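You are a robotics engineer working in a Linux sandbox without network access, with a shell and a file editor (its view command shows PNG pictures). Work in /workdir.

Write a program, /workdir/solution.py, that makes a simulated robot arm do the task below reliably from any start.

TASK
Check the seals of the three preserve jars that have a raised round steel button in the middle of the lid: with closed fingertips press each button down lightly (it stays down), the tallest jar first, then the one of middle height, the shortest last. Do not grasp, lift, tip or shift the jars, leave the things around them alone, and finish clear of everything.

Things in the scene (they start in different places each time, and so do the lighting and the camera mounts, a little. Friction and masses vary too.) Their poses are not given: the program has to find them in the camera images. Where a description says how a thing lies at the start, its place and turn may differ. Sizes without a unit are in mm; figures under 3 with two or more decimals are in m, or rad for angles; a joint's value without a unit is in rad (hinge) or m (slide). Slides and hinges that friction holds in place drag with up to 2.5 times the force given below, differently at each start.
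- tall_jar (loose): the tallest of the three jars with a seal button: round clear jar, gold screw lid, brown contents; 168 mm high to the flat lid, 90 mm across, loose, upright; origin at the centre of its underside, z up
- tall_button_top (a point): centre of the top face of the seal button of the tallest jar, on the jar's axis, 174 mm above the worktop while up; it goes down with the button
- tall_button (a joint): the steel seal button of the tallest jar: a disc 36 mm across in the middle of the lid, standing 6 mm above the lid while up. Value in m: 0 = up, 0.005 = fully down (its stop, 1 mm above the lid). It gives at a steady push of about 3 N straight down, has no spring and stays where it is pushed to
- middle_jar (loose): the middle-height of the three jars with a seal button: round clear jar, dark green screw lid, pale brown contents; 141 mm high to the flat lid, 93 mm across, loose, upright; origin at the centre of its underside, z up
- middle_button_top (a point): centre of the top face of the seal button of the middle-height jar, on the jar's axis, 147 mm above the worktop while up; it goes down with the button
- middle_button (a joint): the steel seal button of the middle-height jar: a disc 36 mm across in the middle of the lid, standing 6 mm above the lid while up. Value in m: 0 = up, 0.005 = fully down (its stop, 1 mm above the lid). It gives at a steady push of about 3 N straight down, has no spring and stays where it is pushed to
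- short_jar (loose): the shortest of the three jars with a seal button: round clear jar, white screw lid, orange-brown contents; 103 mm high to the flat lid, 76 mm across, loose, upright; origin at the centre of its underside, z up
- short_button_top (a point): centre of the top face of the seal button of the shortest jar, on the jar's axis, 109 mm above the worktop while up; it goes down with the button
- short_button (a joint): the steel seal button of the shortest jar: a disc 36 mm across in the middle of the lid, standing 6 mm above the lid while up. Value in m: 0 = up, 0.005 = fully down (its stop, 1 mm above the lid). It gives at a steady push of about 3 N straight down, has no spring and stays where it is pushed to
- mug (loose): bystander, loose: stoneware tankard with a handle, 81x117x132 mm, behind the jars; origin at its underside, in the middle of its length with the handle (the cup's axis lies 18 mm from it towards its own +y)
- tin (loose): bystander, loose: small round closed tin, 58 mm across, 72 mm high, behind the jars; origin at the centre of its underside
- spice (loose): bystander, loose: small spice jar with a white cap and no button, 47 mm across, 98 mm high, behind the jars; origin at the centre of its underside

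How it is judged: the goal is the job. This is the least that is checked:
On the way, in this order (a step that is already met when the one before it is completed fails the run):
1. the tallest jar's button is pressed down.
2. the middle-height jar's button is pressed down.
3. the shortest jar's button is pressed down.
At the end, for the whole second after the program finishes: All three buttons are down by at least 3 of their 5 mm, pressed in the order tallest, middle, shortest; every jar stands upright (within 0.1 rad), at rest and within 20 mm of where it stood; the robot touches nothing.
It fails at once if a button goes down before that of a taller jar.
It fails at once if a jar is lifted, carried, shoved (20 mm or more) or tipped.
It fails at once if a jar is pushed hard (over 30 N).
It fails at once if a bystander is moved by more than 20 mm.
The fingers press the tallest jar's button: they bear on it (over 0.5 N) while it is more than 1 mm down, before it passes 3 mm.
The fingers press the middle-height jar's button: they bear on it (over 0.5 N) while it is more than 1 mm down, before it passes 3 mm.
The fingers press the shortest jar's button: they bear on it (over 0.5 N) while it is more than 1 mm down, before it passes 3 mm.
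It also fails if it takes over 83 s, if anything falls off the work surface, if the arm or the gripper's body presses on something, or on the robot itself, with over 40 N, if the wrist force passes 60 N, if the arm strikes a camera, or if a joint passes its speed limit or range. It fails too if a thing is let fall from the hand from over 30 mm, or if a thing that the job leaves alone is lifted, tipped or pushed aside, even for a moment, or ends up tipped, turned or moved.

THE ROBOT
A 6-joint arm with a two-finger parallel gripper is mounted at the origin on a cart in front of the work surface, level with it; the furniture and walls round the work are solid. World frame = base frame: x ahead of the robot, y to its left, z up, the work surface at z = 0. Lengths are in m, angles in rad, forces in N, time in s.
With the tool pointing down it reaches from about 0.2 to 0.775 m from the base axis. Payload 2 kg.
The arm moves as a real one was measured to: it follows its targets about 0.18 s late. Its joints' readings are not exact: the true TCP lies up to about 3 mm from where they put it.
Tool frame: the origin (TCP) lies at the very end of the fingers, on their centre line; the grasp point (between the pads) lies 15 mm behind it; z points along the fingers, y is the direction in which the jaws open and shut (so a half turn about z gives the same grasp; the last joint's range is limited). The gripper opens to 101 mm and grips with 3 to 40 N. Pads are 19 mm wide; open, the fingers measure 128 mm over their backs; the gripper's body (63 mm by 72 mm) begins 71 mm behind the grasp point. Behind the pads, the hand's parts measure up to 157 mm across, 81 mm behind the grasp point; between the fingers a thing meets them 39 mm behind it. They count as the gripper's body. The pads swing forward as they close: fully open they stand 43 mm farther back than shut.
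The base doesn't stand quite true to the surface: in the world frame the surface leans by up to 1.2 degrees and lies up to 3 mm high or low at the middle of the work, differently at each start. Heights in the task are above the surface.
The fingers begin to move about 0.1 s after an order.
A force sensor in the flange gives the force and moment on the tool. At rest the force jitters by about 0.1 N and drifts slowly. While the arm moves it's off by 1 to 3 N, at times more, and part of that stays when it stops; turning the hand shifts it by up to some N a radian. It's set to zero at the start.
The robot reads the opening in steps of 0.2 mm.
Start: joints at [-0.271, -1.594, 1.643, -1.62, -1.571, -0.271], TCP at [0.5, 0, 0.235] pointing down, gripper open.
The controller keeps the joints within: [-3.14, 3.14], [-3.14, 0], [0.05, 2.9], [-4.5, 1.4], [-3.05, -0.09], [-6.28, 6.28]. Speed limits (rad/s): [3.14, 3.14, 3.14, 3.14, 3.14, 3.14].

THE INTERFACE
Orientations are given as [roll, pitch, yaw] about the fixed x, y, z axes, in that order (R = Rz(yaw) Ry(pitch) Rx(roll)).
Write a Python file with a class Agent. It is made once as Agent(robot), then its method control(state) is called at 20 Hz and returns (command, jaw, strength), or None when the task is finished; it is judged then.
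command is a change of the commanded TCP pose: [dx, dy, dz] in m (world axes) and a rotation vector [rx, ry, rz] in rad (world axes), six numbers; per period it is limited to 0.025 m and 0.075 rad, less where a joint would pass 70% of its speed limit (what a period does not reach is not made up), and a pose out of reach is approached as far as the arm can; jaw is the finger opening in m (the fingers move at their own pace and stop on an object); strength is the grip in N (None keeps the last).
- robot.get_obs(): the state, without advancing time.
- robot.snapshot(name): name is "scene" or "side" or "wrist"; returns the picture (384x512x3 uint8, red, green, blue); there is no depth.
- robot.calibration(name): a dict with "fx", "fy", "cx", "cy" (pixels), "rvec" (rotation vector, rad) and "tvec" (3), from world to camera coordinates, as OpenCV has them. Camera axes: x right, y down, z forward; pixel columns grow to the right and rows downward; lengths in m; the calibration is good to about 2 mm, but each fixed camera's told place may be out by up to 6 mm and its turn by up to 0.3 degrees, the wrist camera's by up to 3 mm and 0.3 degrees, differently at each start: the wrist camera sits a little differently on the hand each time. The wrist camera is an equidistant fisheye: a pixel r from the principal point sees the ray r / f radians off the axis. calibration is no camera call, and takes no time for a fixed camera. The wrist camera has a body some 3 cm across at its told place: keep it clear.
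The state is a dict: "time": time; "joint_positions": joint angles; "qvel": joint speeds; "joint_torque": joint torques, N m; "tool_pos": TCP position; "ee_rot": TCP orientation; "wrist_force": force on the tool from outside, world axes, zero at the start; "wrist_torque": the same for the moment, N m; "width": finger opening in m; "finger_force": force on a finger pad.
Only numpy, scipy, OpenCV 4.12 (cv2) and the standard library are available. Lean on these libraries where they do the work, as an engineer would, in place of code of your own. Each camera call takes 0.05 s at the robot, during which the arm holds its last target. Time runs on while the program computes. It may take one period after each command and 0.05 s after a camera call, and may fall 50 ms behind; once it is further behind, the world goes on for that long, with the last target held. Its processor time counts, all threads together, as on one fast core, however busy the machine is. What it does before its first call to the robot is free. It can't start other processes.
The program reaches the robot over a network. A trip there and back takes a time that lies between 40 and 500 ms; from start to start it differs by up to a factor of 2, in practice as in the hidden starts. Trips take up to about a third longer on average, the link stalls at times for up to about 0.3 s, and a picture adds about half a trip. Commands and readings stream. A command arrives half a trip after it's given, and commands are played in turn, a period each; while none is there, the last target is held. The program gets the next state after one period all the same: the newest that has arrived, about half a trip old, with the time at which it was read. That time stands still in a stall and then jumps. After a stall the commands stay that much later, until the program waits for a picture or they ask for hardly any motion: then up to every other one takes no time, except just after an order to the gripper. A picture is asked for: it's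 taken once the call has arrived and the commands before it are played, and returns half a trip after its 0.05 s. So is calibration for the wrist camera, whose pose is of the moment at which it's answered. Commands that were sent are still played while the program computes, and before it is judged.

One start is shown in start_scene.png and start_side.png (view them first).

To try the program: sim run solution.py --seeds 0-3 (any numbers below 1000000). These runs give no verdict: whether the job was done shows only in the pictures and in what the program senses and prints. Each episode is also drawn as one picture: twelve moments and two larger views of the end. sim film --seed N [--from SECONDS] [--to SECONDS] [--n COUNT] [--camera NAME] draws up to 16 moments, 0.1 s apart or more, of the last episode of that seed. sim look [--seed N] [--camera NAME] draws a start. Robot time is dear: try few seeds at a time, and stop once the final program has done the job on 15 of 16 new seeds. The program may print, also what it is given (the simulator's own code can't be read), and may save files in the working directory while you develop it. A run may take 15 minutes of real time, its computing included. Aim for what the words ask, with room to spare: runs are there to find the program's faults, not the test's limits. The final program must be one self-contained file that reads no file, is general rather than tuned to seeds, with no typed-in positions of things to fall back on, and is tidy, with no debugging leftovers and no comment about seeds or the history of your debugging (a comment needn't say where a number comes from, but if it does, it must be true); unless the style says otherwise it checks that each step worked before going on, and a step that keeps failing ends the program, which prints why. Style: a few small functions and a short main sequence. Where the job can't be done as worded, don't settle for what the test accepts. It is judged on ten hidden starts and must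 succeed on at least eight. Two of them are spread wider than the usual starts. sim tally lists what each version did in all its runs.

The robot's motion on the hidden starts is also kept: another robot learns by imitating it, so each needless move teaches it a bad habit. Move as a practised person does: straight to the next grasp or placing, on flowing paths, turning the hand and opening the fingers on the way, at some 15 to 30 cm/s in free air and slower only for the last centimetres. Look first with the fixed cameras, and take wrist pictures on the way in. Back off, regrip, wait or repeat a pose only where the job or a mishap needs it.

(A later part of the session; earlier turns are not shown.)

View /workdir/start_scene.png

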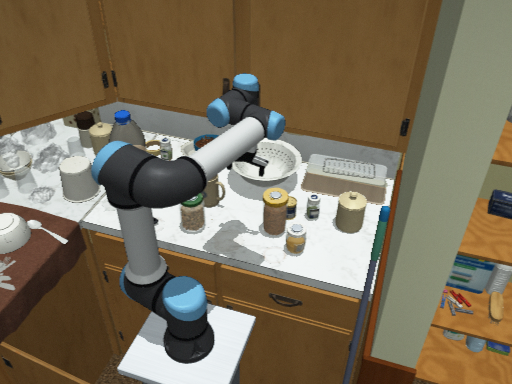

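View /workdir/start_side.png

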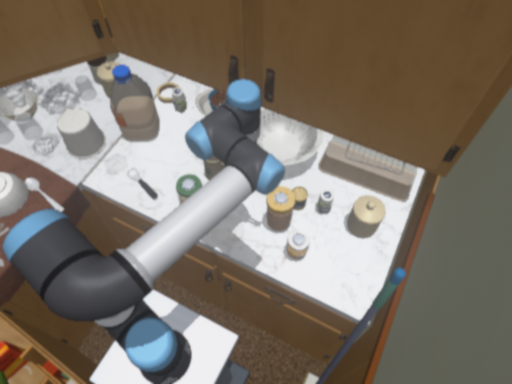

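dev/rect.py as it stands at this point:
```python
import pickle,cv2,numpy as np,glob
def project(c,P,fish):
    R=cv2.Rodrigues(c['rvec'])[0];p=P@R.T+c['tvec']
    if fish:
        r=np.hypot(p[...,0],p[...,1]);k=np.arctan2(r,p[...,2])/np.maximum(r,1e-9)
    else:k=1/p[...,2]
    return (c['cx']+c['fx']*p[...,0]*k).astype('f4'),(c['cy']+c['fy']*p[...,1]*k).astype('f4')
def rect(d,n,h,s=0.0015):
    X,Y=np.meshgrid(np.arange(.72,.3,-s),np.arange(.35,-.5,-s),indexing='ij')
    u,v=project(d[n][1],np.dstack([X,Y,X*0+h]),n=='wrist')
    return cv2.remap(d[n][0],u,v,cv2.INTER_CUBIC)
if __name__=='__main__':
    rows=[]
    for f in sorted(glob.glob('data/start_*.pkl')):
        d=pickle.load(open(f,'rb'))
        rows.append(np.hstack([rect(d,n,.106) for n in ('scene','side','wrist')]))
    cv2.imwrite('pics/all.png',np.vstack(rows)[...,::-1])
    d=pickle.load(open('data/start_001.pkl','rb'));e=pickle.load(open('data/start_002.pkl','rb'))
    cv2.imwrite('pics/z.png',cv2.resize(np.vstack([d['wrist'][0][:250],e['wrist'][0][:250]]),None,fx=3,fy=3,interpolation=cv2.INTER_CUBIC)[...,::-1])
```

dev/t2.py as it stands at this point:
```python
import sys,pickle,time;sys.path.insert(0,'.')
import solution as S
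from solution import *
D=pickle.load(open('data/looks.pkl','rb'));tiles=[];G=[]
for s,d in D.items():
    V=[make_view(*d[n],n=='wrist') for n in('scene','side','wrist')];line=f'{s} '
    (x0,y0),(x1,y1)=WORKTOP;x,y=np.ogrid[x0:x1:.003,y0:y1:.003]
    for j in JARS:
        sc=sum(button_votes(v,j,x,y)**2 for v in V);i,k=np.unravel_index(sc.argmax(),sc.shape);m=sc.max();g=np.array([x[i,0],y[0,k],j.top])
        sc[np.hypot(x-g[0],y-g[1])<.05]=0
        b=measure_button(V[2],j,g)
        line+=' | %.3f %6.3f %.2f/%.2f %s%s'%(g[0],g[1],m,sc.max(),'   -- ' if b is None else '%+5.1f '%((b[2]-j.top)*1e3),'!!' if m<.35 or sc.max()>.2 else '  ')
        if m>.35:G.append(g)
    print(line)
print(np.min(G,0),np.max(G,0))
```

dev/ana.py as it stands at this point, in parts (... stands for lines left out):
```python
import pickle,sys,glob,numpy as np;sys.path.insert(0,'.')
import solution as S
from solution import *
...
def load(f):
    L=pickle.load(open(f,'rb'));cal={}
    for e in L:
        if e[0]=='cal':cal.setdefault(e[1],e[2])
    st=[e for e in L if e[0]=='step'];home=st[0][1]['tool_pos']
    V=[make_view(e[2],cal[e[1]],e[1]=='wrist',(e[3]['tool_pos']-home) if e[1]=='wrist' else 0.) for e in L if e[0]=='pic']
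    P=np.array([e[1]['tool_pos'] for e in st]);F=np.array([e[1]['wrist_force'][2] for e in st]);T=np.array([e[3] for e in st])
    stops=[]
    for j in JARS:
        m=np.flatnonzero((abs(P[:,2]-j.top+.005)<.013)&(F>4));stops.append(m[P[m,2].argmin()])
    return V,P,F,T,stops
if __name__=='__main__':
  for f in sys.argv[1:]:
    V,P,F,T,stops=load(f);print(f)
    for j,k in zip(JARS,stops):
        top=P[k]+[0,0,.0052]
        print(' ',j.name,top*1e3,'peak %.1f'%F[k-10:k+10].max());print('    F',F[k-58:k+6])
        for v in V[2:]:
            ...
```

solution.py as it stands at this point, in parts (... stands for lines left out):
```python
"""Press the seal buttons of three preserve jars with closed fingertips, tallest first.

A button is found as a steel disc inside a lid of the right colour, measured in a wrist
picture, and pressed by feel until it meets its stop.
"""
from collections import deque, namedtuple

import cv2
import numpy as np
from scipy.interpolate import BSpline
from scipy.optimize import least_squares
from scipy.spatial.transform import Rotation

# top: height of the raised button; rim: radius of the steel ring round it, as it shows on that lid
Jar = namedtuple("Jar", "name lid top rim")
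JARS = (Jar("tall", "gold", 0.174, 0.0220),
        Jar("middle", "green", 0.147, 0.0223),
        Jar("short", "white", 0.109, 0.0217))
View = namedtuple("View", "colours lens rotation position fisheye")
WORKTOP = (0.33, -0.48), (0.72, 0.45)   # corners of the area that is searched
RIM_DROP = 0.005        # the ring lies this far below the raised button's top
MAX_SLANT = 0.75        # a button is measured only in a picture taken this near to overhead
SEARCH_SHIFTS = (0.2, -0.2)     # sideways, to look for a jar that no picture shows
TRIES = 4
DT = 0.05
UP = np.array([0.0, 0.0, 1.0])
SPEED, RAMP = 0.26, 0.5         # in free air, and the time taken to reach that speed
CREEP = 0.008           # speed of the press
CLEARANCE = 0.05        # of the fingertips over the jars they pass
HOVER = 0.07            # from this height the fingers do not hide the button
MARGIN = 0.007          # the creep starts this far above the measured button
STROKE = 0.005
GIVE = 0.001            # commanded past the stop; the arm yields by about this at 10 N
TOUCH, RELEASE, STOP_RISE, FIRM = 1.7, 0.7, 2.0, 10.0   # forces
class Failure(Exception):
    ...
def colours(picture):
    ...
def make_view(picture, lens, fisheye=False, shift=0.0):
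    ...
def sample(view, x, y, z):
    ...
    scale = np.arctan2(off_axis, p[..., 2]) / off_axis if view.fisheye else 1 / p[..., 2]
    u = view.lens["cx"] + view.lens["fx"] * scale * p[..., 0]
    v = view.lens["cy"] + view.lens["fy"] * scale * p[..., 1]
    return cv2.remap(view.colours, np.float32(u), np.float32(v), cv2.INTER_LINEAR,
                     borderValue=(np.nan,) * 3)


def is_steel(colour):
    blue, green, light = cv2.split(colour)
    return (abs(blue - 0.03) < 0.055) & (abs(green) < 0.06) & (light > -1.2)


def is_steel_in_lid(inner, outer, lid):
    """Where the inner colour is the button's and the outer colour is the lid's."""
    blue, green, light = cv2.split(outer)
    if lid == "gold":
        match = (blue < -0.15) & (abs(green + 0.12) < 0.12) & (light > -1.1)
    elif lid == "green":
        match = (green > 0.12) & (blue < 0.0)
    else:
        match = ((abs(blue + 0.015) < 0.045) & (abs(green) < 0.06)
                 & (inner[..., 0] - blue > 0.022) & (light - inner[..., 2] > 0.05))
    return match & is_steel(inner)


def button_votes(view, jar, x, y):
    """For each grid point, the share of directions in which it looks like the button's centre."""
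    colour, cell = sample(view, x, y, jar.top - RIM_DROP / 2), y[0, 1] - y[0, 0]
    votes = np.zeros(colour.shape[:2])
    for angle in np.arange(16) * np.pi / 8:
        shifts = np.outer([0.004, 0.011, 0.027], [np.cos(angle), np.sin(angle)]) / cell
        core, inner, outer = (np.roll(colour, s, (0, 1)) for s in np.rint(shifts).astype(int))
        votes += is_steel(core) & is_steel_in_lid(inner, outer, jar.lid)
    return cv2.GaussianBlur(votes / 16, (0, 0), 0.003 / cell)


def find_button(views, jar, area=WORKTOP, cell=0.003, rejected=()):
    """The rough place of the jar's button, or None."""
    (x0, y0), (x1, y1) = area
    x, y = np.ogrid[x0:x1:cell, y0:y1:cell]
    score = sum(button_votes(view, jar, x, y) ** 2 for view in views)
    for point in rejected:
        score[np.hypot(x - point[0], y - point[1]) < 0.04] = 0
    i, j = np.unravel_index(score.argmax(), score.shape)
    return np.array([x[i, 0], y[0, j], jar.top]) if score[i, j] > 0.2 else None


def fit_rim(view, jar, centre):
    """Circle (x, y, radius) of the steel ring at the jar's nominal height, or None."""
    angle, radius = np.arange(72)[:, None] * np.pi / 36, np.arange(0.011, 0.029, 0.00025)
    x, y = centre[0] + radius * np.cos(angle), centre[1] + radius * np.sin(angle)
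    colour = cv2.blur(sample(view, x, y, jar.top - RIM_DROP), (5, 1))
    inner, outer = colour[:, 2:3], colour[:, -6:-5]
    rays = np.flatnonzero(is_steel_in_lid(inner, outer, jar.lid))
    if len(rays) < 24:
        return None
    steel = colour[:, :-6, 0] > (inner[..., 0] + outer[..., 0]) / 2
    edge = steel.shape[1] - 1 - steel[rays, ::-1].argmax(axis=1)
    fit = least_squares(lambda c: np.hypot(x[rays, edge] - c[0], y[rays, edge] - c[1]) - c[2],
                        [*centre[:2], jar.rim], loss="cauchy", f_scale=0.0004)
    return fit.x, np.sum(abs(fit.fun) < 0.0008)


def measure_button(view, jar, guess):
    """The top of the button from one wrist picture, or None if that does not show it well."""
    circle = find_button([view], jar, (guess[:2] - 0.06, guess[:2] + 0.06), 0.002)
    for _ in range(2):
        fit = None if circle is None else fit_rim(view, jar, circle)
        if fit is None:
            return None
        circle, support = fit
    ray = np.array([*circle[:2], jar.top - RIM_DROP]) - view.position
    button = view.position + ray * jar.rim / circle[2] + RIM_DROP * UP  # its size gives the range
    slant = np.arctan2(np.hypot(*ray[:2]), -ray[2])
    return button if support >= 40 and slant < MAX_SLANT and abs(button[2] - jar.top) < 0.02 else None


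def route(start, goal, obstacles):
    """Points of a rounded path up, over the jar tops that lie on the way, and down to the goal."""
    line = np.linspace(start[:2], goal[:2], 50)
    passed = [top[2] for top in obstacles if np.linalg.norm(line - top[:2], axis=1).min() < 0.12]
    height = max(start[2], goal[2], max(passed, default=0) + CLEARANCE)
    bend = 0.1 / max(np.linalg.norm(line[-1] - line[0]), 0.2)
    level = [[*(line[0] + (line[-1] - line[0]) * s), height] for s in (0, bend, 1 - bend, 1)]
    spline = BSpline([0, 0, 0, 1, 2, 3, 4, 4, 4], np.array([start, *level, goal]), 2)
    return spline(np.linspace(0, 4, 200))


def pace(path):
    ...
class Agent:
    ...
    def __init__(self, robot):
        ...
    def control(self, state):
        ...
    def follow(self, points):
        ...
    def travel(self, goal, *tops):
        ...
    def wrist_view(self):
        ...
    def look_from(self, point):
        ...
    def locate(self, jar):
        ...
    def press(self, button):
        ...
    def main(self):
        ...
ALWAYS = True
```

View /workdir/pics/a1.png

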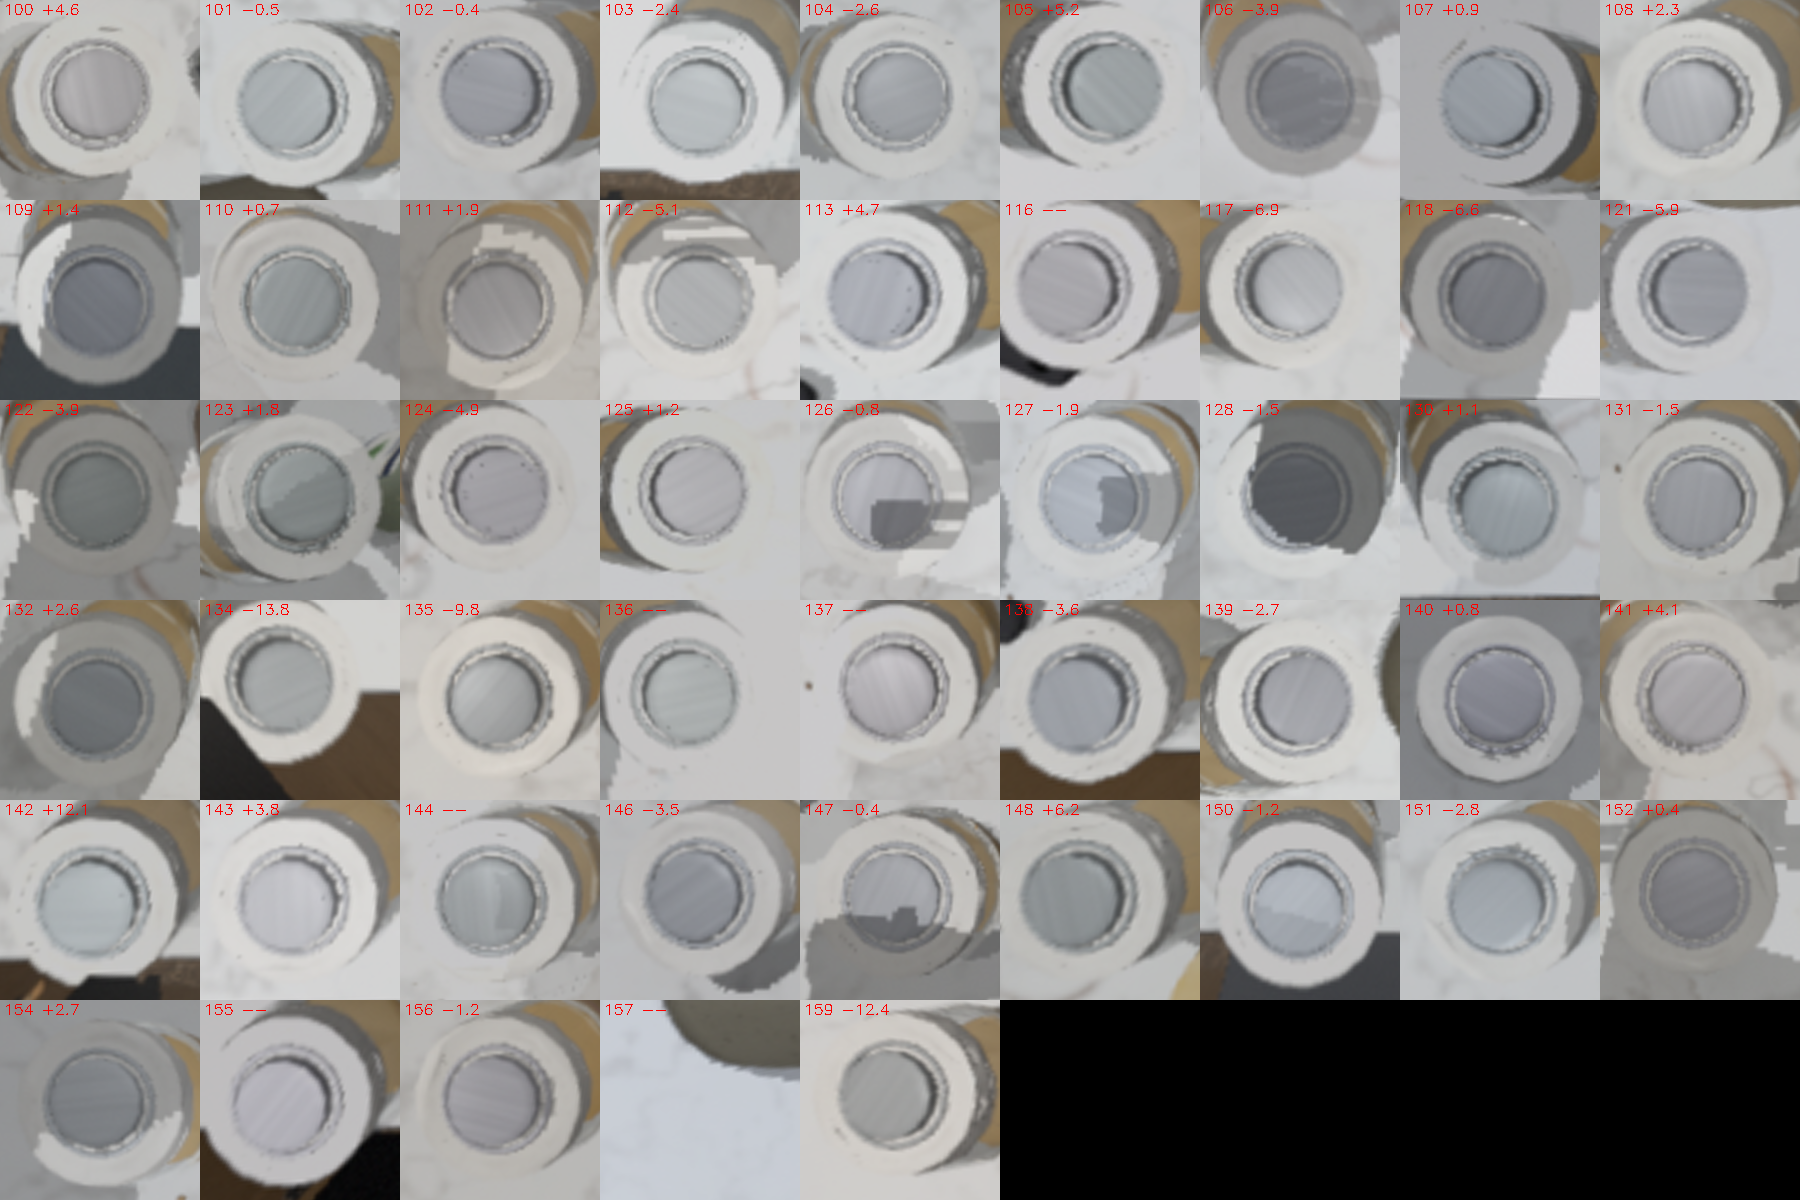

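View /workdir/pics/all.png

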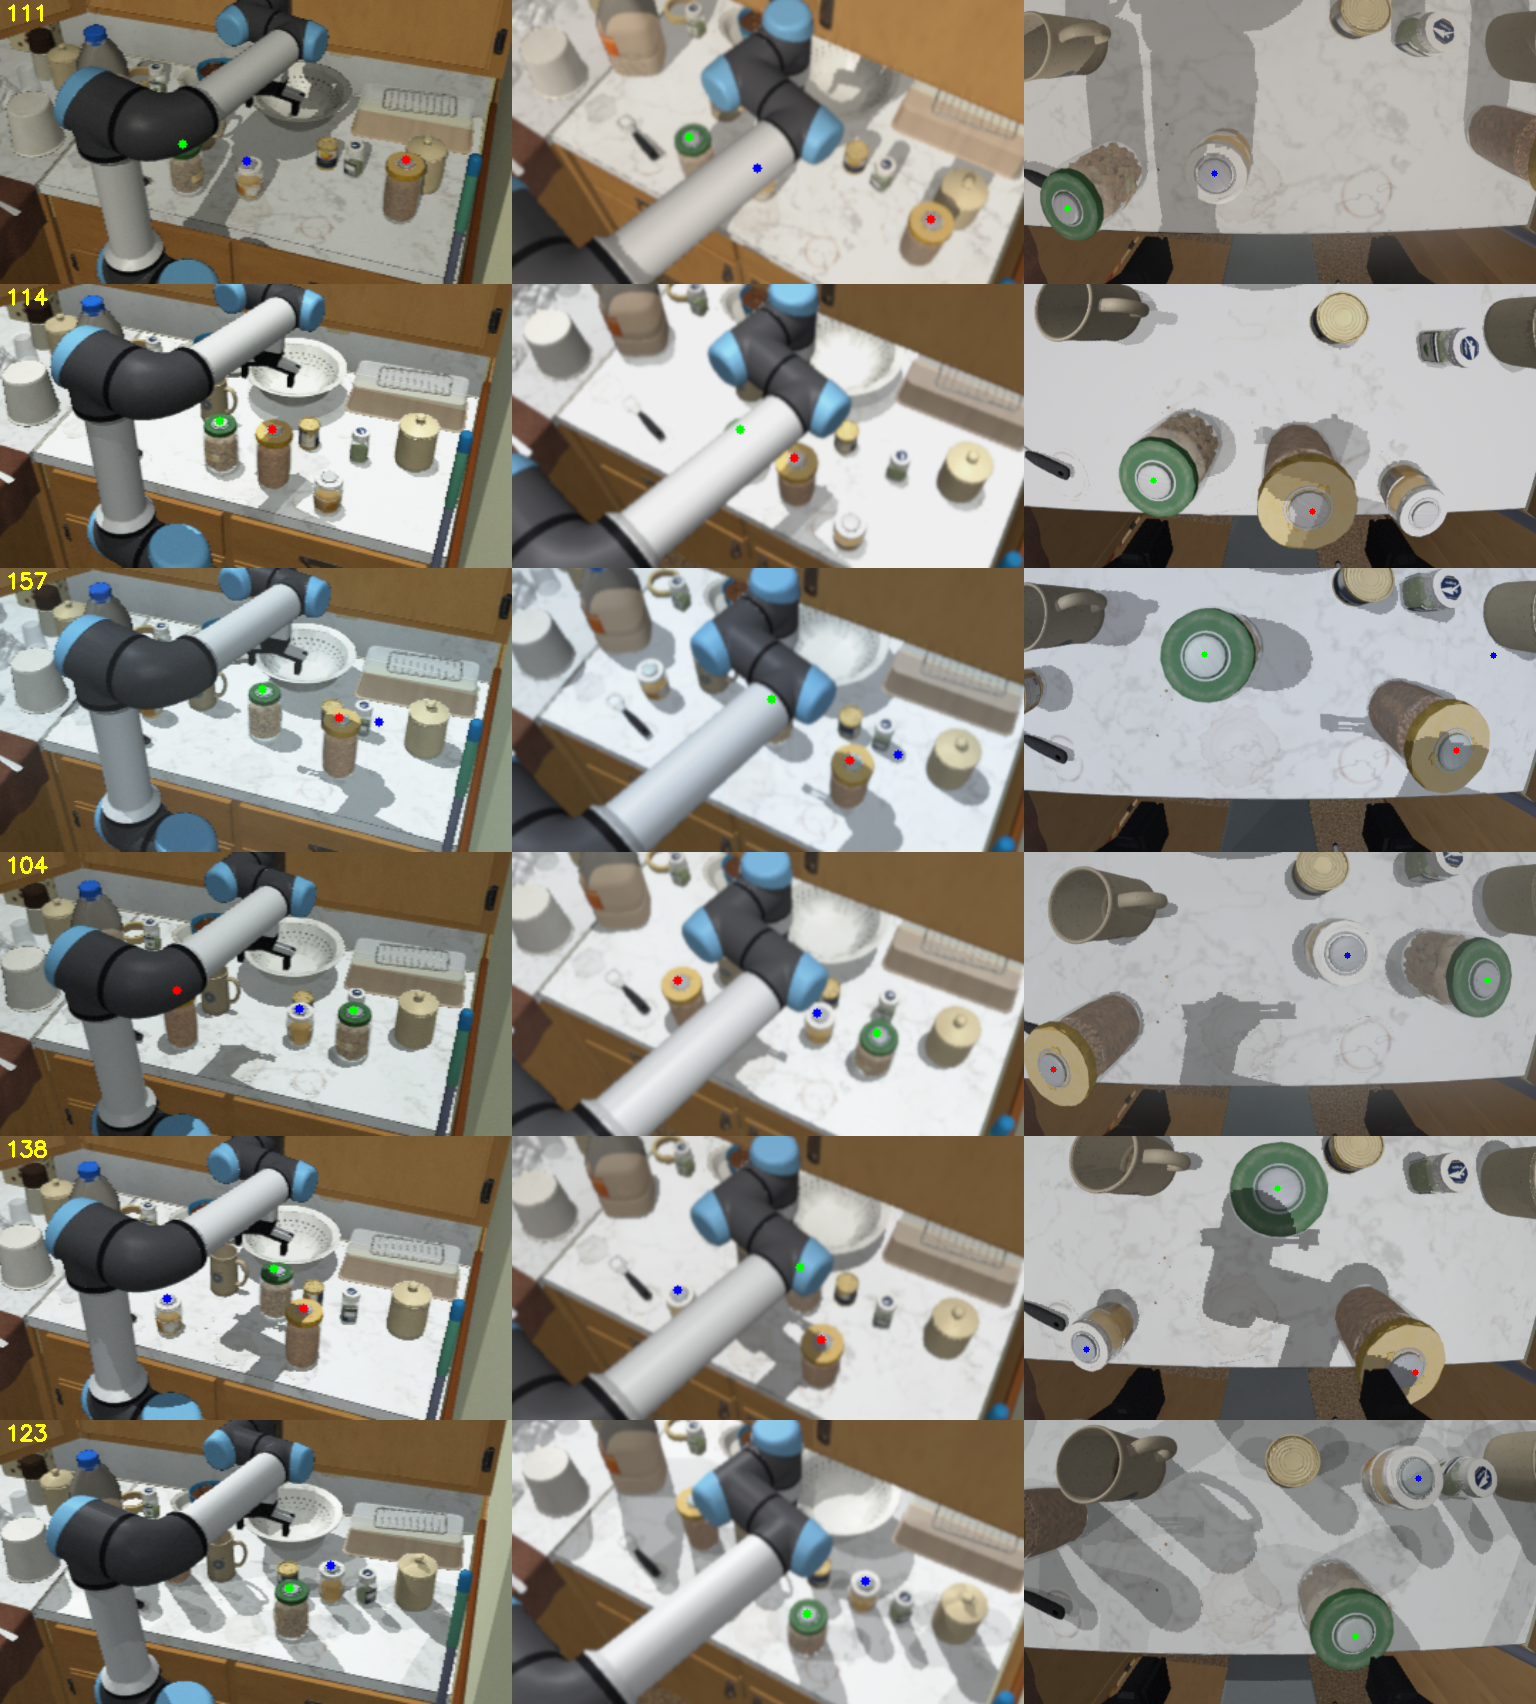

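```bash
cd /workdir; cp solution.py dev/v2.py; python3 - <<'E'
s=open('solution.py').read()
a=s.index('def is_steel(');b=s.index('def route(')
s=s[:a]+'''def is_steel(colour):
    blue, green, light = cv2.split(colour)
    return (abs(blue - 0.04) < 0.065) & (abs(green - 0.02) < 0.06) & (light > -1.2)


def is_lid(colour, jar):
    blue, green, light = cv2.split(colour)
    if jar.lid == "gold":
        return (blue < -0.2) & (abs(green + 0.12) < 0.08) & (light > -0.9)
    if jar.lid == "green":
        return (green > 0.12) & (blue < 0.0)
    return (abs(blue + 0.01) < 0.05) & (abs(green) < 0.05) & (light > -1.0)


def lid_level(colour, jar):
    """A channel that steps up from the steel ring to the lid round it."""
    return colour[..., 2] if jar.lid == "white" else -colour[..., 0]


def button_score(view, jar, x, y):
    """From 0 to 1, how much each grid point looks like the centre of the jar's button."""
    colour, cell = sample(view, x, y, jar.top - RIM_DROP), y[0, 1] - y[0, 0]
    steel, lid, level = is_steel(colour), is_lid(colour, jar), lid_level(colour, jar)
    votes = np.zeros(steel.shape)
    for angle in np.arange(16) * np.pi / 8:
        shifts = np.outer([0.004, 0.010, 0.017, 0.021, 0.027], [np.cos(angle), np.sin(angle)]) / cell
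        core, face, side, ring, outside = (partial(np.roll, shift=s, axis=(0, 1))
                                           for s in np.rint(shifts).astype(int))
        step = outside(level) - np.minimum(side(level), ring(level))
        votes += core(steel) & face(steel) & outside(lid) & (step > 0.05)
    overhead = np.hypot(x - view.position[0], y - view.position[1]) < 0.6 * view.position[2]
    contents = np.any([sample(view, x, y, z)[..., 0] < -0.15 for z in (0.02, 0.04, 0.06)], axis=0)
    return cv2.GaussianBlur(votes / 16 * (contents | (overhead & view.fisheye)), (0, 0), 0.002 / cell) ** 3


def find_button(views, jar, area=WORKTOP, cell=0.003, rejected=()):
    """The rough place of the jar's button, or None."""
    (x0, y0), (x1, y1) = area
    x, y = np.ogrid[x0:x1:cell, y0:y1:cell]
    score = sum(button_score(view, jar, x, y) for view in views)
    for point in rejected:
        score[np.hypot(x - point[0], y - point[1]) < 0.04] = 0
    i, j = np.unravel_index(score.argmax(), score.shape)
    return np.array([x[i, 0], y[0, j], jar.top]) if score[i, j] > 0.2 else None


def fit_rim(view, jar, centre):
    """The ring's outer edge as a circle (x, y, radius) at its nominal height, and the share that fits."""
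    angle, radius = np.arange(72)[:, None] * np.pi / 36, np.arange(0.010, 0.029, 0.0002)
    x, y = centre[0] + radius * np.cos(angle), centre[1] + radius * np.sin(angle)
    colour = sample(view, x, y, jar.top - RIM_DROP)
    slope = gaussian_filter1d(lid_level(colour, jar), 2, order=1) / 0.0002
    peaks = (slope > 25) & (slope == maximum_filter1d(slope, 9)) & (radius < 0.027)
    rays = np.flatnonzero(peaks.any(axis=1) & is_steel(colour)[:, 0] & is_lid(colour, jar)[:, -8])
    if len(rays) < 12:
        return centre, 0.0
    edge = -1 - peaks[rays, ::-1].argmax(axis=1)
    fit = least_squares(lambda c: np.hypot(x[rays, edge] - c[0], y[rays, edge] - c[1]) - c[2],
                        [*centre[:2], jar.rim], loss="cauchy", f_scale=0.0004)
    return fit.x, np.sum(abs(fit.fun) < 0.0007) / len(angle)


def measure_button(view, jar, guess):
    """The top of the button from one wrist picture, or None if that does not show it well."""
    circle = find_button([view], jar, (guess[:2] - 0.06, guess[:2] + 0.06), 0.0015)
    if circle is None:
        return None
    for _ in range(2):
        circle, support = fit_rim(view, jar, circle)
    ray = np.array([*circle[:2], jar.top - RIM_DROP]) - view.position
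    button = view.position + ray * jar.rim / circle[2] + RIM_DROP * UP  # its size gives the range
    slant = np.arctan2(np.hypot(*ray[:2]), -ray[2])
    global LAST; LAST = (support, slant)
    return button if support >= 0.5 and slant < MAX_SLANT and abs(button[2] - jar.top) < 0.02 else None


'''+s[b:]
s=s.replace('from collections import deque, namedtuple\n','from collections import deque, namedtuple\nfrom functools import partial\n').replace('from scipy.optimize','from scipy.ndimage import gaussian_filter1d, maximum_filter1d\nfrom scipy.optimize')
open('solution.py','w').write(s)
E
cat > dev/t2.py <<'E'
import sys,pickle,time;sys.path.insert(0,'.');sys.path.insert(0,'dev')
import solution as S, v2
from solution import *
D=pickle.load(open('data/looks.pkl','rb'));tiles=[];G=[]
for s,d in D.items():
    V=[make_view(*d[n],n=='wrist') for n in('scene','side','wrist')];line=f'{s} '
    (x0,y0),(x1,y1)=WORKTOP;x,y=np.ogrid[x0:x1:.003,y0:y1:.003]
    for j in JARS:
        sc=sum(button_score(v,j,x,y) for v in V);i,k=np.unravel_index(sc.argmax(),sc.shape);m=sc.max();g=np.array([x[i,0],y[0,k],j.top])
        sc[np.hypot(x-g[0],y-g[1])<.05]=0
        S.LAST=(0,0);b=measure_button(V[2],j,g);b2=v2.measure_button(V[2],j,g);f=lambda b:'  -- ' if b is None else '%+5.1f'%((b[2]-j.top)*1e3)
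        line+=' | %.2f %5.2f %.2f/%.2f %s %s s%.2f a%.2f%s'%(g[0],g[1],m,sc.max(),f(b),f(b2),*S.LAST,'!!' if m<.3 or sc.max()>.15 else '  ')
    print(line)
E
python3 dev/t2.py; sed -i "s/print('    F',F\[k-58:k+6\])/'-f' in sys.argv and print('    F',F[k-58:k+6])/; s/for f in sys.argv\[1:\]/for f in [a for a in sys.argv[1:] if a!='-f']/; s/sup %d'/sup %.2f'/" dev/ana.py;  python3 dev/ana.py data/run_{6e593b,079da3,a8ad2e,96aa17}.pkl
```

```text
100  | 0.45 -0.22 2.22/0.06   --    --  s1.00 a0.81   | 0.53  0.17 0.75/0.01  +4.7  +2.5 s1.00 a0.60   | 0.61 -0.10 2.22/0.61  +7.0  +4.6 s0.97 a0.31!!
101  | 0.65 -0.18 2.10/0.03  +5.4  +3.3 s0.81 a0.66   | 0.45  0.04 1.67/0.01  +1.9  -0.1 s1.00 a0.48   | 0.58  0.20 1.29/0.54  +6.7  -0.5 s0.97 a0.58!!
102  | 0.62 -0.05 1.67/0.02  -4.0  -6.1 s0.82 a0.24   | 0.49 -0.17 1.32/0.01  -1.5  -3.6 s1.00 a0.62   | 0.55  0.20 1.23/0.45  +7.5  -0.3 s0.94 a0.59!!
103  | 0.45 -0.25 1.94/0.01   --    --  s0.00 a0.00   | 0.58  0.14 1.40/0.01  +2.1  -0.1 s1.00 a0.47   | 0.44  0.09 1.53/0.47  +5.0  -2.4 s1.00 a0.51!!
104  | 0.46  0.22 1.04/0.02   --    --  s0.94 a0.82   | 0.55 -0.22 2.37/0.01  +0.5  -1.5 s0.97 a0.68   | 0.56 -0.07 2.24/0.42  +6.3  -2.6 s1.00 a0.25!!
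105  | 0.56 -0.07 1.80/0.02  +4.2  +2.3 s1.00 a0.28   | 0.53  0.23 0.99/0.01 +10.5  +9.1 s1.00 a0.73   | 0.52 -0.25 2.17/0.54 +10.3  +5.3 s0.96 a0.69!!
106  | 0.56 -0.17 2.63/0.05  -1.4  -3.6 s0.99 a0.61   | 0.58  0.26 0.02/0.01   --    --  s0.00 a0.00!! | 0.46 -0.07 2.48/0.36  +4.6  -3.9 s0.96 a0.43!!
107  | 0.45 -0.27 2.42/0.02   --    --  s0.94 a0.89   | 0.46 -0.09 2.48/0.01  +5.9  +3.3 s1.00 a0.53   | 0.62  0.22 0.96/0.33 +10.2  +1.1 s0.90 a0.62!!
108  | 0.50 -0.33 1.91/0.07   --    --  s0.00 a0.00   | 0.42 -0.12 1.73/0.01   --    --  s0.00 a0.00   | 0.49  0.15 1.36/0.45 +10.7  +2.3 s0.94 a0.53!!
109  | 0.47 -0.11 2.38/0.03  +8.1  +5.3 s0.85 a0.58   | 0.47  0.20 1.79/0.01  +5.1  +3.5 s1.00 a0.72   | 0.42  0.00 1.31/0.52  +5.5  +1.6 s0.88 a0.49!!
110  | 0.54 -0.31 0.96/0.05   --    --  s0.00 a0.00   | 0.49  0.25 1.53/0.01   --    --  s1.00 a0.79   | 0.53 -0.01 1.82/0.24  +6.4  +0.7 s0.99 a0.18!!
111  | 0.53 -0.33 0.98/0.06   --    --  s0.00 a0.00   | 0.46  0.22 1.16/0.01   --    --  s0.97 a0.77   | 0.48  0.06 0.61/0.14  +9.3  +2.0 s0.94 a0.37  
112  | 0.51  0.17 0.84/0.02  -0.7  -3.3 s1.00 a0.68   | 0.58 -0.14 2.70/0.01  +3.2  +1.8 s1.00 a0.49   | 0.49 -0.06 1.84/0.48  +4.5  -5.1 s0.79 a0.34!!
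113  | 0.60  0.11 1.41/0.02  +5.3  +3.4 s1.00 a0.45   | 0.51 -0.19 2.58/0.01  +6.8  +5.2 s1.00 a0.64   | 0.51  0.22 1.51/0.57 +12.0  +4.8 s0.96 a0.66!!
114  | 0.46 -0.04 2.10/0.03  -0.6  -2.9 s1.00 a0.50   | 0.47  0.11 1.56/0.01  +0.4  -1.9 s1.00 a0.54   | 0.41 -0.19 1.36/0.52  +5.6   --  s0.65 a0.69!!
115  | 0.48 -0.05 2.04/0.05  -0.9  -3.8 s1.00 a0.44   | 0.42 -0.19 1.64/0.01  +2.7  +1.1 s1.00 a0.73   | 0.54  0.31 0.98/0.60   --    --  s0.00 a0.00!!
116  | 0.47 -0.13 2.46/0.11  +1.6  -0.4 s0.88 a0.62   | 0.43  0.05 1.67/0.01  +6.2  +4.1 s1.00 a0.56   | 0.50  0.25 1.41/0.74 +13.9   --  s0.97 a0.72!!
117  | 0.51  0.13 1.62/0.02  +5.2  +3.3 s1.00 a0.55   | 0.46 -0.07 1.71/0.01  +2.2  -0.4 s1.00 a0.50   | 0.56 -0.22 1.90/0.17  +2.1  -6.7 s0.92 a0.62!!
118  | 0.59  0.29 0.17/0.01   --    --  s0.00 a0.00!! | 0.52  0.08 1.69/0.01  +3.4  +1.7 s1.00 a0.38   | 0.45 -0.12 1.92/0.47  +3.3  -6.6 s0.99 a0.52!!
119  | 0.54 -0.01 1.35/0.03  +3.4  +1.9 s1.00 a0.20   | 0.56  0.27 0.32/0.01   --    --  s0.00 a0.00   | 0.51 -0.27 1.97/0.52  +6.6  -2.8 s0.93 a0.73!!
120  | 0.48  0.09 1.67/0.02  +0.7  -1.3 s1.00 a0.53   | 0.47 -0.05 2.41/0.01  +3.6  +1.6 s1.00 a0.44   | 0.48 -0.29 1.74/0.52   --    --  s0.85 a0.79!!
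121  | 0.58  0.33 0.95/0.02   --    --  s0.00 a0.00   | 0.60 -0.02 1.73/0.01  +3.3  +2.0 s1.00 a0.10   | 0.57 -0.26 2.32/0.29  +4.0  -5.7 s1.00 a0.69!!
122  | 0.49 -0.17 2.42/0.07  +1.0  -1.1 s0.97 a0.68   | 0.49  0.18 0.99/0.01  +3.6  +1.9 s1.00 a0.66   | 0.48 -0.06 2.73/0.59  +5.4  -3.9 s0.94 a0.38!!
123  | 0.61 -0.06 0.01/0.01   --    --  s0.00 a0.00!! | 0.45 -0.08 1.76/0.01  +8.0  +6.4 s1.00 a0.52   | 0.61 -0.15 1.72/0.61  +5.8  +1.8 s0.88 a0.45!!
124  | 0.61 -0.05 1.60/0.02  -2.1  -3.5 s0.93 a0.22   | 0.65  0.24 0.00/0.00   --    --  s0.00 a0.00!! | 0.47 -0.16 1.82/0.26  +4.8  -5.1 s0.96 a0.56!!
125  | 0.49  0.05 1.59/0.02  +2.3  +0.2 s0.99 a0.44   | 0.52  0.28 0.96/0.01   --    --  s0.00 a0.00   | 0.58 -0.19 2.44/0.53  +3.7  +1.9 s1.00 a0.54!!
126  | 0.49  0.16 0.84/0.01  +1.1  -1.2 s1.00 a0.66   | 0.53 -0.14 2.34/0.01  +7.4  +5.5 s1.00 a0.50   | 0.51  0.00 1.85/0.48  +7.7  -0.7 s0.88 a0.25!!
127  | 0.44 -0.17 2.08/0.03  -3.5  -6.5 s1.00 a0.73   | 0.48  0.20 0.93/0.01  +6.4  +4.9 s1.00 a0.71   | 0.53  0.09 1.74/0.43  +4.7  -2.0 s0.94 a0.33!!
128  | 0.54 -0.20 2.52/0.02  -1.1  -4.3 s0.99 a0.71   | 0.62  0.13 1.67/0.02  +4.3  +3.3 s1.00 a0.47   | 0.48  0.06 1.87/0.37  +6.1  -1.5 s0.85 a0.37!!
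129  | 0.63 -0.08 1.06/0.04  +2.1  +0.1 s0.78 a0.34   | 0.56  0.29 0.95/0.00   --    --  s0.00 a0.00   | 0.54 -0.31 1.57/0.30   --    --  s0.92 a0.79!!
130  | 0.52  0.29 0.98/0.01   --    --  s0.00 a0.00   | 0.50 -0.36 0.70/0.00   --    --  s0.00 a0.00   | 0.45 -0.06 1.66/0.39  +7.0  +1.1 s0.92 a0.45!!
131  | 0.47 -0.26 2.13/0.02   --    --  s0.96 a0.86   | 0.59  0.15 1.12/0.01  +3.5  +1.8 s1.00 a0.53   | 0.48  0.08 1.40/0.52  +7.4  -1.4 s0.92 a0.43!!
132  | 0.53 -0.34 1.88/0.06   --    --  s0.00 a0.00   | 0.44  0.25 0.84/0.00   --    --  s0.99 a0.84   | 0.48  0.07 1.89/0.39 +13.4  +2.6 s0.79 a0.40!!
133  | 0.45 -0.05 2.53/0.02  +3.4  +1.5 s1.00 a0.54   | 0.49  0.14 1.73/0.01  +6.6  +5.2 s1.00 a0.59   | 0.47 -0.28 1.76/0.44   --    --  s0.72 a0.77!!
134  | 0.53  0.26 0.96/0.02   --    --  s0.00 a0.00   | 0.54  0.12 1.56/0.01  +2.3  -0.5 s1.00 a0.46   | 0.42 -0.17 1.33/0.35  +3.2 -13.9 s0.90 a0.65!!
135  | 0.53 -0.07 1.61/0.02  -0.2  -2.6 s0.99 a0.32   | 0.52 -0.22 1.88/0.00  +5.0  +1.8 s0.64 a0.71   | 0.49  0.11 1.82/0.35  +1.1  -9.8 s0.96 a0.45!!
136  | 0.49  0.07 1.57/0.03  +2.1  -0.2 s1.00 a0.47   | 0.48  0.22 0.99/0.01  +9.0  +7.1 s1.00 a0.74   | 0.47 -0.13 1.76/0.46  +3.7   --  s0.99 a0.51!!
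137  | 0.61  0.23 0.05/0.01   --    --  s0.00 a0.00!! | 0.41 -0.12 0.96/0.01   --    --  s0.00 a0.00   | 0.49  0.08 1.42/0.42  +3.9   --  s0.93 a0.39!!
138  | 0.44 -0.13 1.83/0.07  -0.4  -3.6 s0.71 a0.66   | 0.60 -0.01 1.17/0.01  +0.4  -1.0 s1.00 a0.06   | 0.43  0.22 1.48/0.20  +9.5  -3.3 s0.94 a0.73!!
139  | 0.47  0.18 0.67/0.02  +8.8  +5.8 s1.00 a0.74   | 0.48 -0.09 2.67/0.01  +7.6  +5.5 s1.00 a0.48   | 0.63 -0.20 2.86/0.66  +5.0  -2.7 s0.99 a0.59!!
140  | 0.59  0.28 0.13/0.01   --    --  s0.00 a0.00!! | 0.46 -0.30 1.64/0.01   --    --  s0.88 a0.87   | 0.60 -0.02 1.62/0.40  +6.8  +0.9 s0.93 a0.07!!
141  | 0.49  0.08 1.19/0.02  +9.8  +7.7 s1.00 a0.49   | 0.53  0.20 0.71/0.01 +13.7 +11.9 s1.00 a0.66   | 0.50 -0.10 1.94/0.66  +7.3  +4.2 s0.83 a0.39!!
142  | 0.53  0.23 0.42/0.02   --    --  s0.00 a0.00   | 0.55 -0.22 1.61/0.01  +0.1  -2.1 s1.00 a0.70   | 0.43  0.15 0.79/0.34 +15.8 +12.3 s0.88 a0.61!!
143  | 0.47  0.00 1.98/0.05  -0.1  -2.8 s1.00 a0.45   | 0.56 -0.20 2.09/0.01  -4.6  -7.7 s0.71 a0.63   | 0.46  0.16 1.45/0.44 +10.5  +3.8 s0.89 a0.59!!
144  | 0.57 -0.12 2.63/0.02  -0.2  -2.6 s1.00 a0.44   | 0.44 -0.37 1.87/0.00   --    --  s0.00 a0.00   | 0.53  0.10 1.90/0.37  +8.8   --  s0.99 a0.36!!
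145  | 0.43 -0.04 2.19/0.07  +4.9  +2.6 s0.99 a0.61   | 0.57  0.29 0.83/0.00   --    --  s0.00 a0.00   | 0.44 -0.29 1.82/0.53   --    --  s0.74 a0.82!!
146  | 0.51 -0.03 1.76/0.02  +3.0  +0.7 s1.00 a0.34   | 0.55 -0.16 2.58/0.01  +7.4  +5.8 s1.00 a0.56   | 0.48  0.17 1.85/0.56  +4.7  -3.4 s0.92 a0.59!!
147  | 0.62  0.20 0.86/0.02  +4.0  +1.4 s1.00 a0.70   | 0.53 -0.32 0.92/0.01   --    --  s0.00 a0.00   | 0.56  0.09 1.69/0.41  +7.5  -0.5 s0.93 a0.31!!
148  | 0.45  0.12 1.14/0.02 +11.4  +9.0 s0.65 a0.66   | 0.61 -0.21 2.64/0.01  -1.7  -4.0 s1.00 a0.66   | 0.47  0.24 1.75/0.39 +18.0  +4.2 s0.81 a0.73!!
149  | 0.43  0.08 1.34/0.10  +6.2  +3.2 s0.81 a0.63   | 0.55  0.30 0.85/0.00   --    --  s0.00 a0.00   | 0.57 -0.27 2.47/0.48  +1.7  -9.5 s0.92 a0.72!!
150  | 0.44 -0.18 2.03/0.02   --    --  s0.96 a0.75   | 0.52  0.18 1.41/0.01  +1.8  -0.5 s1.00 a0.63   | 0.42  0.01 1.53/0.52  +6.6  -1.3 s0.97 a0.48!!
151  | 0.58 -0.20 1.02/0.02  +2.1  +0.0 s1.00 a0.69   | 0.56 -0.04 0.80/0.01  +2.7  +0.4 s1.00 a0.18   | 0.49  0.15 0.88/0.13  +5.8  -2.8 s0.92 a0.53  
152  | 0.53  0.12 1.71/0.02  +4.7  +2.9 s1.00 a0.50   | 0.43 -0.30 2.30/0.01   --    --  s0.94 a0.90   | 0.52 -0.01 2.32/0.48  +9.7  +0.4 s1.00 a0.20!!
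153  | 0.55  0.32 0.94/0.02   --    --  s0.00 a0.00   | 0.43 -0.07 1.84/0.01  +4.6  +2.4 s1.00 a0.58   | 0.47 -0.36 0.94/0.41   --    --  s0.00 a0.00!!
154  | 0.53 -0.23 1.34/0.01   --    --  s1.00 a0.77   | 0.61 -0.06 0.89/0.01  +1.5  -0.4 s1.00 a0.22   | 0.58  0.14 0.94/0.25  +4.2  +2.7 s0.89 a0.43!!
155  | 0.52 -0.10 2.56/0.05  +1.2  -1.4 s1.00 a0.47   | 0.42 -0.31 1.69/0.01   --    --  s0.83 a0.92   | 0.42  0.18 0.95/0.57 +14.4   --  s0.74 a0.68!!
156  | 0.46 -0.05 1.65/0.09  +2.3  +0.3 s1.00 a0.50   | 0.48 -0.27 1.39/0.01   --    --  s0.89 a0.81   | 0.50  0.14 0.97/0.32  +6.2  -0.9 s0.97 a0.50!!
157  | 0.50 -0.17 2.34/0.06  +0.6  -2.3 s1.00 a0.66   | 0.57  0.05 1.38/0.01  +4.3  +2.6 s1.00 a0.22   | 0.54  0.38 0.53/0.49   --    --  s0.00 a0.00!!
158  | 0.63  0.14 0.76/0.04  +0.1  -2.2 s0.92 a0.57   | 0.56  0.27 0.72/0.00   --    --  s0.00 a0.00   | 0.47 -0.29 1.51/0.48   --    --  s0.93 a0.79!!
159  | 0.54 -0.28 1.60/0.02   --    --  s0.00 a0.00   | 0.55  0.07 1.45/0.01  -1.6  -3.5 s1.00 a0.30   | 0.55  0.24 1.84/0.17  +5.1 -11.0 s1.00 a0.67!!
data/run_6e593b.pkl
  tall [ 510.3 -239.   175.4] peak 10.0
     slant 0.82 sup 1.00 [-1.1  1.7 -0.5]
     slant 0.32 sup 1.00 [0.5 0.1 2.8]
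     slant 0.96 sup 0.76 [1.4 6.1 2.3]
  middle [570.2  35.4 151.4] peak 10.2
     slant 0.15 sup 1.00 [-0.4 -1.   3.4]
     slant 0.34 sup 0.90 [ 0.5 -0.1  3. ]
     slant 0.78 sup 0.81 [-2.   0.2 -0.3]
  short [462.8 231.  115.5] peak 9.3
     slant 0.73 sup 0.89 [ 5.1 -8.1 13. ]
     slant 0.79 sup 0.86 [ 8.2 -6.5 12.5]
     slant 0.34 sup 0.81 [ 1.5 -0.2  5.2]
data/run_079da3.pkl
  tall [493.8  65.5 176.1] peak 9.7
     slant 0.45 sup 1.00 [ 1.4 -1.1  3.4]
     slant 0.34 sup 0.83 [ 0.7 -0.   2.2]
     slant 0.99 sup 0.82 [2.6 3.  2.6]
  middle [ 481.4 -364.9  150.2] peak 13.1
     slant 0.34 sup 0.82 [0.5 0.3 1.5]
  short [569.9 287.5 110.1] peak 8.5
     slant 0.77 sup 0.60 [ 0.8 -8.2  9.6]
     slant 0.63 sup 1.00 [ 0.2 -5.6  9. ]
     slant 0.33 sup 0.88 [ 1.9 -0.2  5.9]
data/run_a8ad2e.pkl
  tall [539.6 -74.2 172.3] peak 10.2
     slant 0.35 sup 1.00 [-0.5  0.2  0.5]
     slant 0.32 sup 0.88 [ 0.5 -0.   2.4]
     slant 0.63 sup 1.00 [ 1.1 -2.1  4.1]
  middle [ 483.5 -229.2  143.3] peak 8.0
     slant 0.75 sup 1.00 [-0.6  3.5  2. ]
     slant 0.64 sup 1.00 [0.6 2.7 3.1]
     slant 0.33 sup 0.97 [0.5 0.1 2.5]
  short [520.3 187.5 108.4] peak 8.8
     slant 0.59 sup 1.00 [ 2.  -4.9  8.9]
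     slant 0.74 sup 0.88 [ 4.5 -9.4 13.3]
     slant 0.33 sup 0.86 [ 0.9 -0.2  4.2]
data/run_96aa17.pkl
  tall [459.3 224.3 178.6] peak 12.4
     slant 0.84 sup 1.00 [ 3.4 -4.7  3. ]
     slant 0.34 sup 0.79 [ 0.7 -0.1 -0.7]
     slant 0.81 sup 0.94 [ 2.9 -4.3  1.7]
  middle [495.7  35.2 151.8] peak 10.7
     slant 0.36 sup 1.00 [0.5 0.5 0.4]
     slant 0.62 sup 1.00 [-1.2  4.3  0.1]
     slant 0.33 sup 0.88 [ 0.1  0.1 -1.3]
  short [ 547.  -281.   114.9] peak 8.4
     slant 0.76 sup 0.90 [-0.8 10.6  4.2]
     slant 0.33 sup 0.76 [1.8 0.2 3.6]
```

```bash
cd /workdir; cat > dev/t6.py <<'E'
import sys,pickle,time;sys.path.insert(0,'.');sys.path.insert(0,'dev')
from solution import *
from rect import project
D=pickle.load(open('data/looks.pkl','rb'));j=JARS[2];T=[]
for s,d in list(D.items())[:30]:
    V=[make_view(*d[n],n=='wrist') for n in('scene','side','wrist')]
    (x0,y0),(x1,y1)=WORKTOP;x,y=np.ogrid[x0:x1:.003,y0:y1:.003]
    S=[button_score(v,j,x,y) for v in V];sc=sum(S)
    for r in range(3):
        i,k=np.unravel_index(sc.argmax(),sc.shape);g=np.array([x[i,0],y[0,k],j.top]);m=sc.max();sc[np.hypot(x-g[0],y-g[1])<.05]=0
        if r and m>.15:
            n=('scene','side','wrist')[np.argmax([q[i,k] for q in S])];print(s,g[:2].round(2),[round(q[i,k],2) for q in S])
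            X,Y=np.meshgrid(np.arange(.1,-.1,-.001),np.arange(.1,-.1,-.001),indexing='ij')
            u,v=project(d[n][1],np.dstack([X+g[0],Y+g[1],X*0+.104]),n=='wrist');T.append(cv2.remap(d[n][0],u,v,2))
T=(T+[T[0]*0]*30)[:32];cv2.imwrite('pics/all.png',np.vstack([np.hstack(T[i:i+8]) for i in range(0,32,8)])[...,::-1])
E
python3 dev/t6.py
```

View /workdir/pics/all.png

```text
100 [0.67 0.03] [np.float64(0.61), np.float64(0.0), np.float64(0.0)]
100 [ 0.56 -0.22] [np.float64(0.0), np.float64(0.4), np.float64(0.0)]
101 [ 0.68 -0.05] [np.float64(0.54), np.float64(0.0), np.float64(0.0)]
101 [ 0.56 -0.28] [np.float64(0.2), np.float64(0.0), np.float64(0.0)]
102 [ 0.62 -0.21] [np.float64(0.45), np.float64(0.0), np.float64(0.0)]
102 [0.52 0.05] [np.float64(0.0), np.float64(0.31), np.float64(0.0)]
103 [ 0.68 -0.04] [np.float64(0.47), np.float64(0.0), np.float64(0.0)]
103 [ 0.52 -0.04] [np.float64(0.0), np.float64(0.0), np.float64(0.41)]
104 [ 0.7  -0.06] [np.float64(0.39), np.float64(0.03), np.float64(0.0)]
104 [0.7  0.19] [np.float64(0.21), np.float64(0.0), np.float64(0.0)]
105 [0.68 0.05] [np.float64(0.54), np.float64(0.0), np.float64(0.0)]
105 [ 0.7  -0.07] [np.float64(0.29), np.float64(0.0), np.float64(0.0)]
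106 [ 0.67 -0.04] [np.float64(0.36), np.float64(0.0), np.float64(0.0)]
106 [ 0.64 -0.1 ] [np.float64(0.0), np.float64(0.16), np.float64(0.0)]
107 [ 0.61 -0.18] [np.float64(0.33), np.float64(0.0), np.float64(0.0)]
107 [0.58 0.15] [np.float64(0.0), np.float64(0.0), np.float64(0.2)]
108 [ 0.69 -0.06] [np.float64(0.45), np.float64(0.0), np.float64(0.0)]
108 [ 0.64 -0.23] [np.float64(0.26), np.float64(0.02), np.float64(0.01)]
109 [ 0.69 -0.06] [np.float64(0.52), np.float64(0.0), np.float64(0.0)]
109 [ 0.67 -0.  ] [np.float64(0.37), np.float64(0.0), np.float64(0.0)]
110 [ 0.52 -0.09] [np.float64(0.0), np.float64(0.0), np.float64(0.24)]
110 [ 0.62 -0.1 ] [np.float64(0.0), np.float64(0.0), np.float64(0.19)]
112 [ 0.68 -0.05] [np.float64(0.48), np.float64(0.0), np.float64(0.0)]
112 [ 0.67 -0.  ] [np.float64(0.39), np.float64(0.0), np.float64(0.0)]
113 [ 0.7  -0.07] [np.float64(0.57), np.float64(0.0), np.float64(0.0)]
113 [ 0.67 -0.03] [np.float64(0.41), np.float64(0.0), np.float64(0.0)]
114 [0.67 0.04] [np.float64(0.52), np.float64(0.0), np.float64(0.0)]
114 [ 0.67 -0.04] [np.float64(0.44), np.float64(0.0), np.float64(0.0)]
115 [0.67 0.04] [np.float64(0.6), np.float64(0.0), np.float64(0.0)]
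115 [ 0.69 -0.07] [np.float64(0.51), np.float64(0.02), np.float64(0.0)]
116 [ 0.7  -0.07] [np.float64(0.74), np.float64(0.0), np.float64(0.0)]
116 [0.7 0.2] [np.float64(0.5), np.float64(0.0), np.float64(0.0)]
117 [0.7 0.2] [np.float64(0.17), np.float64(0.0), np.float64(0.0)]
118 [ 0.7  -0.07] [np.float64(0.47), np.float64(0.0), np.float64(0.0)]
118 [0.51 0.03] [np.float64(0.0), np.float64(0.25), np.float64(0.0)]
119 [ 0.69 -0.06] [np.float64(0.49), np.float64(0.03), np.float64(0.0)]
119 [ 0.62 -0.23] [np.float64(0.36), np.float64(0.02), np.float64(0.0)]
120 [ 0.68 -0.04] [np.float64(0.52), np.float64(0.0), np.float64(0.0)]
120 [ 0.61 -0.24] [np.float64(0.31), np.float64(0.0), np.float64(0.0)]
121 [ 0.54 -0.12] [np.float64(0.0), np.float64(0.0), np.float64(0.29)]
121 [0.55 0.09] [np.float64(0.26), np.float64(0.0), np.float64(0.0)]
122 [ 0.7  -0.07] [np.float64(0.59), np.float64(0.0), np.float64(0.0)]
122 [ 0.6  -0.23] [np.float64(0.3), np.float64(0.0), np.float64(0.0)]
123 [ 0.56 -0.23] [np.float64(0.0), np.float64(0.0), np.float64(0.61)]
123 [ 0.56 -0.06] [np.float64(0.0), np.float64(0.0), np.float64(0.33)]
124 [ 0.6  -0.19] [np.float64(0.26), np.float64(0.0), np.float64(0.0)]
124 [0.33 0.08] [np.float64(0.0), np.float64(0.15), np.float64(0.0)]
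125 [ 0.69 -0.06] [np.float64(0.52), np.float64(0.02), np.float64(0.0)]
125 [0.53 0.04] [np.float64(0.0), np.float64(0.28), np.float64(0.0)]
126 [ 0.7  -0.07] [np.float64(0.47), np.float64(0.01), np.float64(0.0)]
127 [ 0.69 -0.06] [np.float64(0.43), np.float64(0.01), np.float64(0.0)]
128 [ 0.68 -0.07] [np.float64(0.01), np.float64(0.36), np.float64(0.0)]
128 [ 0.59 -0.16] [np.float64(0.0), np.float64(0.0), np.float64(0.22)]
129 [ 0.52 -0.21] [np.float64(0.0), np.float64(0.0), np.float64(0.3)]
129 [ 0.63 -0.21] [np.float64(0.25), np.float64(0.0), np.float64(0.0)]
```

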